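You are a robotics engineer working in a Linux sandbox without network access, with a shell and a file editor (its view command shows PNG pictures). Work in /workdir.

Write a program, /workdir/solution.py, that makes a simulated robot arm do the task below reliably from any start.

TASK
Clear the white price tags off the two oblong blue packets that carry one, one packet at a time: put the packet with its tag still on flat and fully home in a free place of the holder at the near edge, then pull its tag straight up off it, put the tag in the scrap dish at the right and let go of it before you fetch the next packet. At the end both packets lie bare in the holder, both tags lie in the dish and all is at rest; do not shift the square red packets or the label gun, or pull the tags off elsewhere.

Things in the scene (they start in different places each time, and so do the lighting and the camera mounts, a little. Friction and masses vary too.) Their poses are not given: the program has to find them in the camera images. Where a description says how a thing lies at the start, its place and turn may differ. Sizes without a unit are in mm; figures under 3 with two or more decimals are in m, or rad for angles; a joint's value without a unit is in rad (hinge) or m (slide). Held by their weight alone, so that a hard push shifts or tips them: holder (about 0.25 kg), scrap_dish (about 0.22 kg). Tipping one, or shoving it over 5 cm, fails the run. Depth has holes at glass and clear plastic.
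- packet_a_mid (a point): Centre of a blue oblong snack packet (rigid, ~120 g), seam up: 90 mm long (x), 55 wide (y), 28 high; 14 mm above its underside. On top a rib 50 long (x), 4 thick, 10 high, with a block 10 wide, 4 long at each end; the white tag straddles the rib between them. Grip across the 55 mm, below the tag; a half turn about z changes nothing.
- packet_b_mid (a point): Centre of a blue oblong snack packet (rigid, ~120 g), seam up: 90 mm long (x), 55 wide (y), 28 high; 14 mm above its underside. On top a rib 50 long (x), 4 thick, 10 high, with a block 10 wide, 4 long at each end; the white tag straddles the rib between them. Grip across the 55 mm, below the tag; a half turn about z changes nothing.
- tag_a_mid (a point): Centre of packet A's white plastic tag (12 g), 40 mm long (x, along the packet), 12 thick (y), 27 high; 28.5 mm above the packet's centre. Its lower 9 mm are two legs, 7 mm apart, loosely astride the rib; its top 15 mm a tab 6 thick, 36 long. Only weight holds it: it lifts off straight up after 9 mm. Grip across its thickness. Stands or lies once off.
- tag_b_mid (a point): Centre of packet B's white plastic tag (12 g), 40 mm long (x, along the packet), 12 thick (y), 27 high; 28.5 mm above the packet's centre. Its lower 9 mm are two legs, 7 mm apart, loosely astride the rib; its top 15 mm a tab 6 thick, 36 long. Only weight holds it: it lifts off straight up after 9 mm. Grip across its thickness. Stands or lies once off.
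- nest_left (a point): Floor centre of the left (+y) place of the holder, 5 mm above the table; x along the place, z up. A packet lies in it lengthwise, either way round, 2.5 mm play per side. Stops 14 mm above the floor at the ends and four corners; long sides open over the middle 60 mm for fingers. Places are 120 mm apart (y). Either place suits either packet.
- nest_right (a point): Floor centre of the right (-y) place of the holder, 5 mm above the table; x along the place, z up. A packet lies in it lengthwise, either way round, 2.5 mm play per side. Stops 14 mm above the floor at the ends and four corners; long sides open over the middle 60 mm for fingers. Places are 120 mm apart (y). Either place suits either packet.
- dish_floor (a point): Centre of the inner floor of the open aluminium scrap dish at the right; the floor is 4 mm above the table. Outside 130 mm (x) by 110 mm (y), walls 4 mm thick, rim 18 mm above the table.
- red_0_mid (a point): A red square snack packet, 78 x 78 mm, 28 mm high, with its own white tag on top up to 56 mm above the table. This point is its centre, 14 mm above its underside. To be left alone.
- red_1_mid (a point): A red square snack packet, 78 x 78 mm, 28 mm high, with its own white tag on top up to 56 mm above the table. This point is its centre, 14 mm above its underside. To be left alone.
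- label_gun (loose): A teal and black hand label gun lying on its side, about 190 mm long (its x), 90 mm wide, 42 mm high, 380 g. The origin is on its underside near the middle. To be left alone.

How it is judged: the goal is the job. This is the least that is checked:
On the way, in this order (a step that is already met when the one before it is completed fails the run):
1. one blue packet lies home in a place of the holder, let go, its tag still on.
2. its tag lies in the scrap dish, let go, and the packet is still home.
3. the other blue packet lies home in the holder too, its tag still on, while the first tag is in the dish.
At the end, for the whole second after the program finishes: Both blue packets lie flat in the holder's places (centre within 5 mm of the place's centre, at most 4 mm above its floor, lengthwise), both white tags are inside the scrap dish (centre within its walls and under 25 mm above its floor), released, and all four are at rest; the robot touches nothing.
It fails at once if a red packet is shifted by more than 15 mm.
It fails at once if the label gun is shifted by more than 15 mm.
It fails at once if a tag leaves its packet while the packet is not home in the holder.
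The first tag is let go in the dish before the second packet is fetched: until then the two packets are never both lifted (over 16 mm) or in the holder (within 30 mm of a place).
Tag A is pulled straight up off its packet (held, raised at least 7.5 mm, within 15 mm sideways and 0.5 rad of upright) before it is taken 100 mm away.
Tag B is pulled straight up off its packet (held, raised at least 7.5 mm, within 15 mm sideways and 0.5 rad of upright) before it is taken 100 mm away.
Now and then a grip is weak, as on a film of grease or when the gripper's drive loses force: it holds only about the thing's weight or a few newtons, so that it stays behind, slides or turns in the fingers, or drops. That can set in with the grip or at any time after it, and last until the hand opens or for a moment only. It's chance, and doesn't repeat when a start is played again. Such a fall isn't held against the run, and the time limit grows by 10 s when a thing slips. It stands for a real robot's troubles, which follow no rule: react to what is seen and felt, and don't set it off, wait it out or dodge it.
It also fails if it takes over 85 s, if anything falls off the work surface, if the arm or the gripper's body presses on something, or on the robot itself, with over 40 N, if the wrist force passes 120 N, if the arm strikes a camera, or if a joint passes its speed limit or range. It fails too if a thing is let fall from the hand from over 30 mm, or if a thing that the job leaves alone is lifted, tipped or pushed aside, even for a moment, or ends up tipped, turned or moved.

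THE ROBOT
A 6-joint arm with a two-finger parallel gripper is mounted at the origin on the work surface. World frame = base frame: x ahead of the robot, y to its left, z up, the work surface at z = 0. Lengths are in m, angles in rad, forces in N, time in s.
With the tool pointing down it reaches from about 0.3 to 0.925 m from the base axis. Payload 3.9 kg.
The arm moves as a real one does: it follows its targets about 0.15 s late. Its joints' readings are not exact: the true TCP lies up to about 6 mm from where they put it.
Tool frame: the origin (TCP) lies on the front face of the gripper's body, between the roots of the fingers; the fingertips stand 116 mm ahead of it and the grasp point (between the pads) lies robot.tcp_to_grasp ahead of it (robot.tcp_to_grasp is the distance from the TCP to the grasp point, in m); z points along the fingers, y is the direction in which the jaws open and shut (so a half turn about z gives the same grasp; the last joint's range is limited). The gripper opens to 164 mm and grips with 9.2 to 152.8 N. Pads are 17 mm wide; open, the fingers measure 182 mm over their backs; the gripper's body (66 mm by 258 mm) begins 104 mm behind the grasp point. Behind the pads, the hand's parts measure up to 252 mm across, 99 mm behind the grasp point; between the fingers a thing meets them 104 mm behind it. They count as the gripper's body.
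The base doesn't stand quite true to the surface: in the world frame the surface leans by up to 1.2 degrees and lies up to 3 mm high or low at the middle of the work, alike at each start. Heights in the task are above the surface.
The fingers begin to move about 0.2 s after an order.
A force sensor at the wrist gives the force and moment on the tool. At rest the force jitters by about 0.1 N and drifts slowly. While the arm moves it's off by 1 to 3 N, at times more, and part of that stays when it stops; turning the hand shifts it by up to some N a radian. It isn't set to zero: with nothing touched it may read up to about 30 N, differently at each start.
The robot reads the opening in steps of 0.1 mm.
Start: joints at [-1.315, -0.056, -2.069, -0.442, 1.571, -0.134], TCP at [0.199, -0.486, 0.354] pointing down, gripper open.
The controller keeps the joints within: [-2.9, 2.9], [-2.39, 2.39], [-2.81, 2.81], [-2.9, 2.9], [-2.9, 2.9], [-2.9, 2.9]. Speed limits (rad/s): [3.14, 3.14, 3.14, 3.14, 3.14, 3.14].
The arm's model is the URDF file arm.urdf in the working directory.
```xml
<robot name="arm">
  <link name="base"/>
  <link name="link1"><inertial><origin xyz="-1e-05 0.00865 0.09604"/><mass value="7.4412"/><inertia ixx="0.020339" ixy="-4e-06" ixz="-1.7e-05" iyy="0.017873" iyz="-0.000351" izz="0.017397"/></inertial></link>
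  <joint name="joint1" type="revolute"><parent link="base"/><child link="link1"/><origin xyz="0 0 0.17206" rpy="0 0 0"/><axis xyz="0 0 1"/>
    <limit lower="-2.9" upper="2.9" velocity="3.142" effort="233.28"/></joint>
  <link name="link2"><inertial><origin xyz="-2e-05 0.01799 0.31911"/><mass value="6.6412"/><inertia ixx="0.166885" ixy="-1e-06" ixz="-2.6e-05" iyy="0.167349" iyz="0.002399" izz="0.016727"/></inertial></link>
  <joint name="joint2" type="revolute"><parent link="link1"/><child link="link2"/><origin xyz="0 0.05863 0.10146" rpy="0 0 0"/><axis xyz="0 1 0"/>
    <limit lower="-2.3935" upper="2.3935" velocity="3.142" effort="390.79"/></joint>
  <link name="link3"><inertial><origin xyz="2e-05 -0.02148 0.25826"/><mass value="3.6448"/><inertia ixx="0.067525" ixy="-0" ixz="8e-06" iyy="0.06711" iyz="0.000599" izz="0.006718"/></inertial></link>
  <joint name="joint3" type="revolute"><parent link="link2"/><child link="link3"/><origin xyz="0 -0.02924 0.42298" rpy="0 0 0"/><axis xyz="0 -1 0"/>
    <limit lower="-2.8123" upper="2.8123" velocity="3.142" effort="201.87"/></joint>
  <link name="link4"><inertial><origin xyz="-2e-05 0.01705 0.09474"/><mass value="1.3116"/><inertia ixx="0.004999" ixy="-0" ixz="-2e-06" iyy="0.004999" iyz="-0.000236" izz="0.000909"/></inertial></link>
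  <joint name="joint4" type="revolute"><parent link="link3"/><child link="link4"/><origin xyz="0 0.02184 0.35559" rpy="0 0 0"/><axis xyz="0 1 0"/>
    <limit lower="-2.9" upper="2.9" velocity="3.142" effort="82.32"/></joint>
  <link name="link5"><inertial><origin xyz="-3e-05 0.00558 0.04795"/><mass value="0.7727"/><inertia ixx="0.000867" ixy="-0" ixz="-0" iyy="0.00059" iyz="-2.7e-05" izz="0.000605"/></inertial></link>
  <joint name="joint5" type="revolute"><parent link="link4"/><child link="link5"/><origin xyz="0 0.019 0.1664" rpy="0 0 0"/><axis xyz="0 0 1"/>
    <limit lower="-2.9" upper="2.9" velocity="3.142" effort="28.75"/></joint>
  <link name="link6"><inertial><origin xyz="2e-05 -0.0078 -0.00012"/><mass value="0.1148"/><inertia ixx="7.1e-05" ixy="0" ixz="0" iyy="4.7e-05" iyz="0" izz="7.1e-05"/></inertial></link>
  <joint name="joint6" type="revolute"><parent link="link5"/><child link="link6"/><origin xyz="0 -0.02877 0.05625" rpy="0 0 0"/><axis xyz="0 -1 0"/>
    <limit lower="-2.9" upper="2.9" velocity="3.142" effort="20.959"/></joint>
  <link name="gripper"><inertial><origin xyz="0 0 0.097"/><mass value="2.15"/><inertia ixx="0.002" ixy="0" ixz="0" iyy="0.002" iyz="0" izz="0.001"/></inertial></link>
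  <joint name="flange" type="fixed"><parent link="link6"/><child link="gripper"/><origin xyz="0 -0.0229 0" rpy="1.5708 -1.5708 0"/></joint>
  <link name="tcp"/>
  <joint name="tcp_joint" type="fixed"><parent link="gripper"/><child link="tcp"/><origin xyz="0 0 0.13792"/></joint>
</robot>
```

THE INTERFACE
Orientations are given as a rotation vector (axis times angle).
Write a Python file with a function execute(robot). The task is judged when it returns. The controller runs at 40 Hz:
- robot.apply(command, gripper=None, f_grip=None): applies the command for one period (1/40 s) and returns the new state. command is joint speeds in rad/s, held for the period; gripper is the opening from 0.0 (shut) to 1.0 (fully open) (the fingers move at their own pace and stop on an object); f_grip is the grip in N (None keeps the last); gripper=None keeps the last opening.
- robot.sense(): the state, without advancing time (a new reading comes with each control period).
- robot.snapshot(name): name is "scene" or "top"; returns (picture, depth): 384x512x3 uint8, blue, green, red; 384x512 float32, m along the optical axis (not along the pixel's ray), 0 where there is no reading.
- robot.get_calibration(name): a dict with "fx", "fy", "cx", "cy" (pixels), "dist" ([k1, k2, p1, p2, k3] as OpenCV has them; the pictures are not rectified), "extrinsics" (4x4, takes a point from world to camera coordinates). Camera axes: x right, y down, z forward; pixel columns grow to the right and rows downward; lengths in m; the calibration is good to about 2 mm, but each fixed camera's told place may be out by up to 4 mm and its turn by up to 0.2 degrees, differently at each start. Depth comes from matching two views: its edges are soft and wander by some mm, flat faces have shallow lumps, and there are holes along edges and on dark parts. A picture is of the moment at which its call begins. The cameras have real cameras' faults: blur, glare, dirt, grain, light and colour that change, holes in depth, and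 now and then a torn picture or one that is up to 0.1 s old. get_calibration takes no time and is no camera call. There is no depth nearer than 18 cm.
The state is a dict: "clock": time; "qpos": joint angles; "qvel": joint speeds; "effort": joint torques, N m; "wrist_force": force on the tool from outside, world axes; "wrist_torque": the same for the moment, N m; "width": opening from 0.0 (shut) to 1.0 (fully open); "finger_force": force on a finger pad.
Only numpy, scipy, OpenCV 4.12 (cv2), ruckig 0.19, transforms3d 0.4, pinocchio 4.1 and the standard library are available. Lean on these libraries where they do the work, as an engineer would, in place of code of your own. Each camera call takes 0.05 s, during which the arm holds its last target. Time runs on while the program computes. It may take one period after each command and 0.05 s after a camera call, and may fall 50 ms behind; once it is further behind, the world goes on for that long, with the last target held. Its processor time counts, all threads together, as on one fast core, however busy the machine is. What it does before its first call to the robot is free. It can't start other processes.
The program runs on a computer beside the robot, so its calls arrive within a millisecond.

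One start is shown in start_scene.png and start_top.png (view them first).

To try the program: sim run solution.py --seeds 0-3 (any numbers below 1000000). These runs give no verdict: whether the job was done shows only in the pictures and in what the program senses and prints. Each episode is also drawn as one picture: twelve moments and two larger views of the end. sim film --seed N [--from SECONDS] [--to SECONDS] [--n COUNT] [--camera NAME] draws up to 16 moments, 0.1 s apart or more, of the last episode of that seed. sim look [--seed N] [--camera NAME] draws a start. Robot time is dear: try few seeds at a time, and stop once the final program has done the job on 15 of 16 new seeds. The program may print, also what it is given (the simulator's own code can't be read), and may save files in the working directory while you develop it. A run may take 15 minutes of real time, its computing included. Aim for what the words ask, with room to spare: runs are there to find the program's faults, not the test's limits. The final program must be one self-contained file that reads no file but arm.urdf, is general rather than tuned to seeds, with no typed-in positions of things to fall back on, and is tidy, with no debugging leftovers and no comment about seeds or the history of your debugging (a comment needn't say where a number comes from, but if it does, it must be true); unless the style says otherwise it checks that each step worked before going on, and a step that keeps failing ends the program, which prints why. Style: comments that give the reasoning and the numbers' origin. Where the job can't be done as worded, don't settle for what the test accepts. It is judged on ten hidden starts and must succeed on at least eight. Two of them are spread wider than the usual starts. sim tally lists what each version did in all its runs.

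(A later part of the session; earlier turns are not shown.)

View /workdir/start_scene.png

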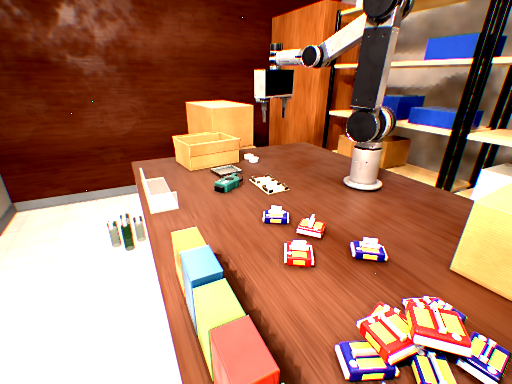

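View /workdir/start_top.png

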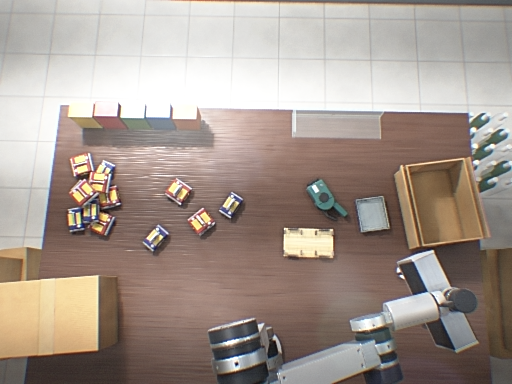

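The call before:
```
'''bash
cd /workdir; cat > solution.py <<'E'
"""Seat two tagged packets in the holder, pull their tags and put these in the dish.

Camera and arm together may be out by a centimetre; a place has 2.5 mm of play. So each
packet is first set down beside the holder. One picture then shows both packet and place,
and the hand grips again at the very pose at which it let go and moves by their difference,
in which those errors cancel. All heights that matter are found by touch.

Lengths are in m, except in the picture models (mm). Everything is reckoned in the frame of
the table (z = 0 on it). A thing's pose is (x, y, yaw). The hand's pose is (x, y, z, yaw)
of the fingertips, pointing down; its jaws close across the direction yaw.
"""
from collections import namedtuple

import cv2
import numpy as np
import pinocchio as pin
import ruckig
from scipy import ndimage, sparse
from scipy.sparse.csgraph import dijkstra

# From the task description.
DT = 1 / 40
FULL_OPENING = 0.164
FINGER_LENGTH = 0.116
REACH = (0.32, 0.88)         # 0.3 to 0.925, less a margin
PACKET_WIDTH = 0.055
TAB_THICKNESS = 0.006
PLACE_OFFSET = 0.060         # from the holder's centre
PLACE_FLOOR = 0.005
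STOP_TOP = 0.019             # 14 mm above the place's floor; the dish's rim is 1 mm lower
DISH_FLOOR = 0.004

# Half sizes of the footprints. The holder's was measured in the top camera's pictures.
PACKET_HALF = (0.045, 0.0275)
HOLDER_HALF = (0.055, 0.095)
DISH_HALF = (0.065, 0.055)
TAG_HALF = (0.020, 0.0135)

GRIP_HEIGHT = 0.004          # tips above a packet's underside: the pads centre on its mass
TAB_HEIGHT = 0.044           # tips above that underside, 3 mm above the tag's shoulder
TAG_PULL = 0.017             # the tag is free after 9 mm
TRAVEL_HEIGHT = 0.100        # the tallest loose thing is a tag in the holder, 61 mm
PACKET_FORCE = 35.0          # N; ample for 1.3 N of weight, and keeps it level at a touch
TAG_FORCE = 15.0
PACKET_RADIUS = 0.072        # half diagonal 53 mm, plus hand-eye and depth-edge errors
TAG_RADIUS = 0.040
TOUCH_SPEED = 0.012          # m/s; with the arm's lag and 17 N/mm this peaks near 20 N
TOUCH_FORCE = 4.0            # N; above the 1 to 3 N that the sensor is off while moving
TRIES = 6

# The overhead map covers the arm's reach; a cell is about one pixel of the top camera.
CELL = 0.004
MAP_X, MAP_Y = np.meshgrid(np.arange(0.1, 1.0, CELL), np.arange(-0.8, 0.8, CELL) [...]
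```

View /workdir/a.png

```text
  search 0.42s [(0.82, [0.45, -0.02, -0.17]), (0.3, [0.58, 0.2, 0.0])]
  fit 0.03s [ 0.4532 -0.0151 -0.1651] 0.291 
  fit 0.01s [ 0.4532 -0.0151 -0.1649] 0.293 
  search 0.34s [(0.83, [0.59, -0.34, -0.17]), (0.33, [0.4, 0.52, -0.35])]
  fit 0.01s [ 0.5885 -0.3405 -0.1748] 0.363 
  fit 0.00s [ 0.5885 -0.3405 -0.1746] 0.363 
  search 0.30s [(0.8, [0.69, 0.14, 0.0]), (0.78, [0.48, 0.22, -1.57]), (0.59, [0.48, 0.72, 0.17]), (0.46, [0.51, 0.67, 0.17]), (0.39, [0.66, 0.63, -0.35])]
  fit 0.02s [ 0.6896  0.1366 -0.0206] 0.273 (np.float64(1.3434080296433466), [array([154., 172., 170.]), array([125., 188., 195.]), array([271., 216., 206.]), array([263., 269., 270.]), array([95., 57., 58.])])
  fit 0.02s [ 0.479   0.2212 -1.4813] 0.288 (np.float64(1.4810750636280807), [array([-11., 112., 133.]), array([72., 67., 70.]), array([125., 154., 174.]), array([276., 290., 289.]), array([95., 56., 57.])])
  fit 0.02s [0.4773 0.7222 0.192 ] 0.392 (np.float64(1.0712390083081427), [array([ 70.,  85., 129.]), array([177., 168., 148.]), array([176., 203., 179.]), array([208., 256., 244.]), array([157., 138., 140.])])
  fit 0.02s [0.5123 0.6657 0.0915] 0.585 (np.float64(1.0098692570895116), [array([44., 53., 93.]), array([181., 166., 147.]), array([157., 173., 160.]), array([137., 152., 140.]), array([110.,  93.,  97.])])
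0 1.309870958328247
   lift 0.012 0.015481710433959961
   lift 0.012 0.015323400497436523
  search 0.43s [(0.54, [0.45, -0.21, 0.0]), (0.34, [0.64, -0.25, -1.4])]
  fit 0.08s [ 0.4462 -0.2045  0.0345] 0.251 
  fit 0.08s [ 0.4462 -0.2045  0.0349] 0.25 
  search 0.34s [(0.8, [0.5, -0.4, -0.17]), (0.31, [0.72, 0.5, -0.17])]
  fit 0.01s [ 0.5038 -0.4052 -0.1367] 0.315 
  fit 0.00s [ 0.5038 -0.4052 -0.1365] 0.31 
  search 0.31s [(0.72, [0.42, 0.46, -0.7]), (0.71, [0.59, 0.39, 0.17]), (0.68, [0.47, 0.72, 0.17]), (0.5, [0.51, 0.66, 0.17]), (0.4, [0.48, 0.19, 0.0])]
  fit 0.01s [ 0.4217  0.461  -0.7032] 0.38 (np.float64(1.102974901457926), [array([ 77., 134., 155.]), array([188., 158., 154.]), array([261., 269., 268.]), array([255., 255., 255.]), array([172., 116., 116.])])
  fit 0.01s [0.5897 0.3927 0.2277] 0.335 (np.float64(1.1284000525587619), [array([ 72., 131., 165.]), array([218., 204., 203.]), array([254., 256., 259.]), array([262., 263., 263.]), array([206., 170., 170.])])
  fit 0.01s [0.4729 0.7214 0.1888] 0.387 (np.float64(1.0394659882626232), [array([118., 119., 160.]), array([216., 206., 187.]), array([207., 255., 235.]), array([185., 254., 250.]), array([171., 123., 126.])])
  fit 0.02s [0.5077 0.6651 0.0945] 0.658 (np.float64(0.9915863058834603), [array([108., 122., 159.]), array([169., 171., 167.]), array([155., 203., 200.]), array([ 90., 153., 160.]), array([136., 101., 114.])])
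  fit 0.04s [ 0.479   0.1903 -0.1572] 0.623 (np.float64(0.9768071535729718), [array([455., 409., 337.]), array([175., 215., 233.]), array([400., 325., 301.]), array([161., 206., 222.]), array([174., 174., 214.])])
1 1.4626398086547852
   lift 0.012 0.014658927917480469
   lift 0.012 0.01386880874633789
  search 0.42s [(0.48, [0.51, -0.07, -0.17]), (0.37, [0.69, -0.22, -1.57])]
  fit 0.03s [ 0.5051 -0.0659 -0.193 ] 0.217 
  fit 0.01s [ 0.5051 -0.0659 -0.193 ] 0.218 
  search 0.34s [(0.76, [0.6, -0.34, 0.0]), (0.4, [0.21, 0.38, 0.0])]
  fit 0.01s [ 0.5974 -0.3448  0.0876] 0.247 
  fit 0.00s [ 0.5974 -0.3448  0.0882] 0.241 
  search 0.31s [(0.76, [0.57, 0.15, 0.52]), (0.74, [0.62, 0.35, 1.05]), (0.64, [0.48, 0.72, 0.17]), (0.52, [0.51, 0.67, 0.17]), (0.39, [0.49, 0.23, 0.35])]
  fit 0.02s [0.5751 0.1517 0.4982] 0.279 (np.float64(1.2800486357410554), [array([160., 199., 200.]), array([168., 205., 210.]), array([272., 255., 252.]), array([268., 265., 264.]), array([140., 106., 108.])])
  fit 0.02s [0.6181 0.3559 1.0269] 0.318 (np.float64(1.273535842417081), [array([168., 230., 218.]), array([248., 270., 275.]), array([241., 225., 212.]), array([265., 264., 265.]), array([144., 106., 109.])])
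  fit 0.01s [0.4762 0.7258 0.1926] 0.47 (np.float64(1.0335205453832177), [array([ 80.,  76., 111.]), array([224., 227., 191.]), array([194., 252., 231.]), array([171., 255., 251.]), array([162., 116., 116.])])
  fit 0.02s [0.5113 0.6702 0.0981] 0.575 (np.float64(1.015816953813023), [array([104.,  96., 123.]), array([235., 231., 207.]), array([188., 238., 222.]), array([156., 223., 219.]), array([155., 117., 122.])])
2 1.2928564548492432
   lift 0.072 0.014675140380859375
   lift 0.072 0.013674497604370117
  search 0.41s [(0.83, [0.48, -0.05, 0.17]), (0.32, [0.7, -0.27, 0.0])]
  fit 0.03s [ 0.4769 -0.0504  0.1811] 0.279 
  fit 0.01s [ 0.4768 -0.0504  0.181 ] 0.28 
  search 0.33s [(0.81, [0.57, -0.26, 0.0]), (0.21, [0.34, -0.02, 0.17])]
  fit 0.01s [ 0.5672 -0.2681 -0.0358] 0.293 
  fit 0.00s [ 0.5673 -0.2681 -0.0362] 0.286 
  search 0.30s [(0.79, [0.64, 0.05, 0.52]), (0.79, [0.66, 0.24, -0.35]), (0.72, [0.46, 0.73, 0.17]), (0.59, [0.5, 0.67, 0.17]), (0.47, [0.47, 0.21, 0.0])]
  fit 0.02s [0.6392 0.0484 0.5866] 0.297 (np.float64(1.4022722583218934), [array([121., 204., 206.]), array([183., 179., 172.]), array([240., 240., 228.]), array([255., 257., 255.]), array([89., 46., 41.])])
  fit 0.02s [ 0.6634  0.2432 -0.4319] 0.269 (np.float64(1.5163037812621427), [array([143., 197., 208.]), array([163., 145., 131.]), array([184., 180., 173.]), array([239., 260., 247.]), array([94., 49., 46.])])
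  fit 0.02s [0.4663 0.7295 0.1905] 0.437 (np.float64(1.037786279964151), [array([46., 44., 74.]), array([160., 159., 128.]), array([114., 164., 142.]), array([112., 191., 182.]), array([91., 48., 48.])])
  fit 0.02s [0.5017 0.6737 0.1073] 0.541 (np.float64(1.0039596724754534), [array([58., 49., 84.]), array([155., 154., 131.]), array([110., 152., 132.]), array([106., 172., 161.]), array([99., 58., 59.])])
  fit 0.04s [ 0.471   0.2066 -0.0299] 0.589 (np.float64(1.0876964143373704), [array([-117.,  -66.,  -63.]), array([236., 210., 215.]), array([-111., -103.,  -92.]), array([273., 265., 261.]), array([ 71.,  61., 101.])])
3 1.3038215637207031
   lift 0.012 0.014931440353393555
   lift 0.012 0.01389169692993164
  search 0.41s [(0.53, [0.49, -0.02, -0.17]), (0.29, [0.35, -0.11, 0.0])]
  fit 0.02s [ 0.4924 -0.0243 -0.1734] 0.261 
  fit 0.01s [ 0.4924 -0.0243 -0.1739] 0.26 
  search 0.34s [(0.75, [0.49, -0.42, -0.17]), (0.22, [0.5, 0.46, 0.17])]
  fit 0.01s [ 0.4879 -0.4176 -0.1369] 0.261 
  fit 0.00s [ 0.4879 -0.4176 -0.1371] 0.261 
  search 0.31s [(0.81, [0.58, 0.12, 0.0]), (0.8, [0.68, 0.22, -1.05]), (0.69, [0.47, 0.72, 0.17]), (0.56, [0.5, 0.66, 0.17]), (0.45, [0.77, 0.09, -0.52])]
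  fit 0.01s [0.5817 0.124  0.0506] 0.319 (np.float64(1.4664679414410005), [array([19., 70., 80.]), array([198., 258., 268.]), array([207., 148., 139.]), array([239., 256., 258.]), array([92., 56., 57.])])
  fit 0.02s [ 0.6747  0.2183 -0.9801] 0.335 (np.float64(1.3442831925935967), [array([187., 256., 273.]), array([219., 204., 201.]), array([238., 251., 253.]), array([230., 251., 250.]), array([97., 58., 59.])])
  fit 0.01s [0.4691 0.7195 0.1999] 0.448 (np.float64(1.0464218157066671), [array([ 77.,  96., 134.]), array([196., 210., 175.]), array([158., 238., 223.]), array([136., 245., 241.]), array([112.,  66.,  69.])])
  fit 0.02s [0.5045 0.6638 0.1087] 0.647 (np.float64(1.0188461280933805), [array([100., 112., 141.]), array([221., 239., 220.]), array([141., 208., 199.]), array([145., 234., 235.]), array([128.,  86.,  87.])])
  fit 0.05s [ 0.7686  0.0916 -0.541 ] 0.561 (np.float64(1.101392948493925), [array([-8., 50., 73.]), array([253., 242., 254.]), array([171., 199., 212.]), array([284., 275., 268.]), array([ 99.,  98., 154.])])
4 1.2771403789520264
   lift 0.012 0.014483451843261719
   lift 0.012 0.014082908630371094
  search 0.41s [(0.31, [0.72, -0.21, -1.4]), (0.24, [0.37, 0.65, 1.4])]
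Traceback (most recent call last):
  File "/workdir/off.py", line 21, in <module>
    g=pickle.load(open(f'd/g{k}.pkl','rb'));t=time.time();j=S.Job(R(g));print(k,time.time()-t)
                                                            ~~~~~^^^^^^
  File "/workdir/solution.py", line 547, in __init__
    self.holder = self.find_flat(HOLDER, "holder")
                  ~~~~~~~~~~~~~~^^^^^^^^^^^^^^^^^^
  File "/workdir/solution.py", line 567, in find_flat
    raise Failure(f"the {name} is not to be seen")
solution.Failure: the holder is not to be seen
```

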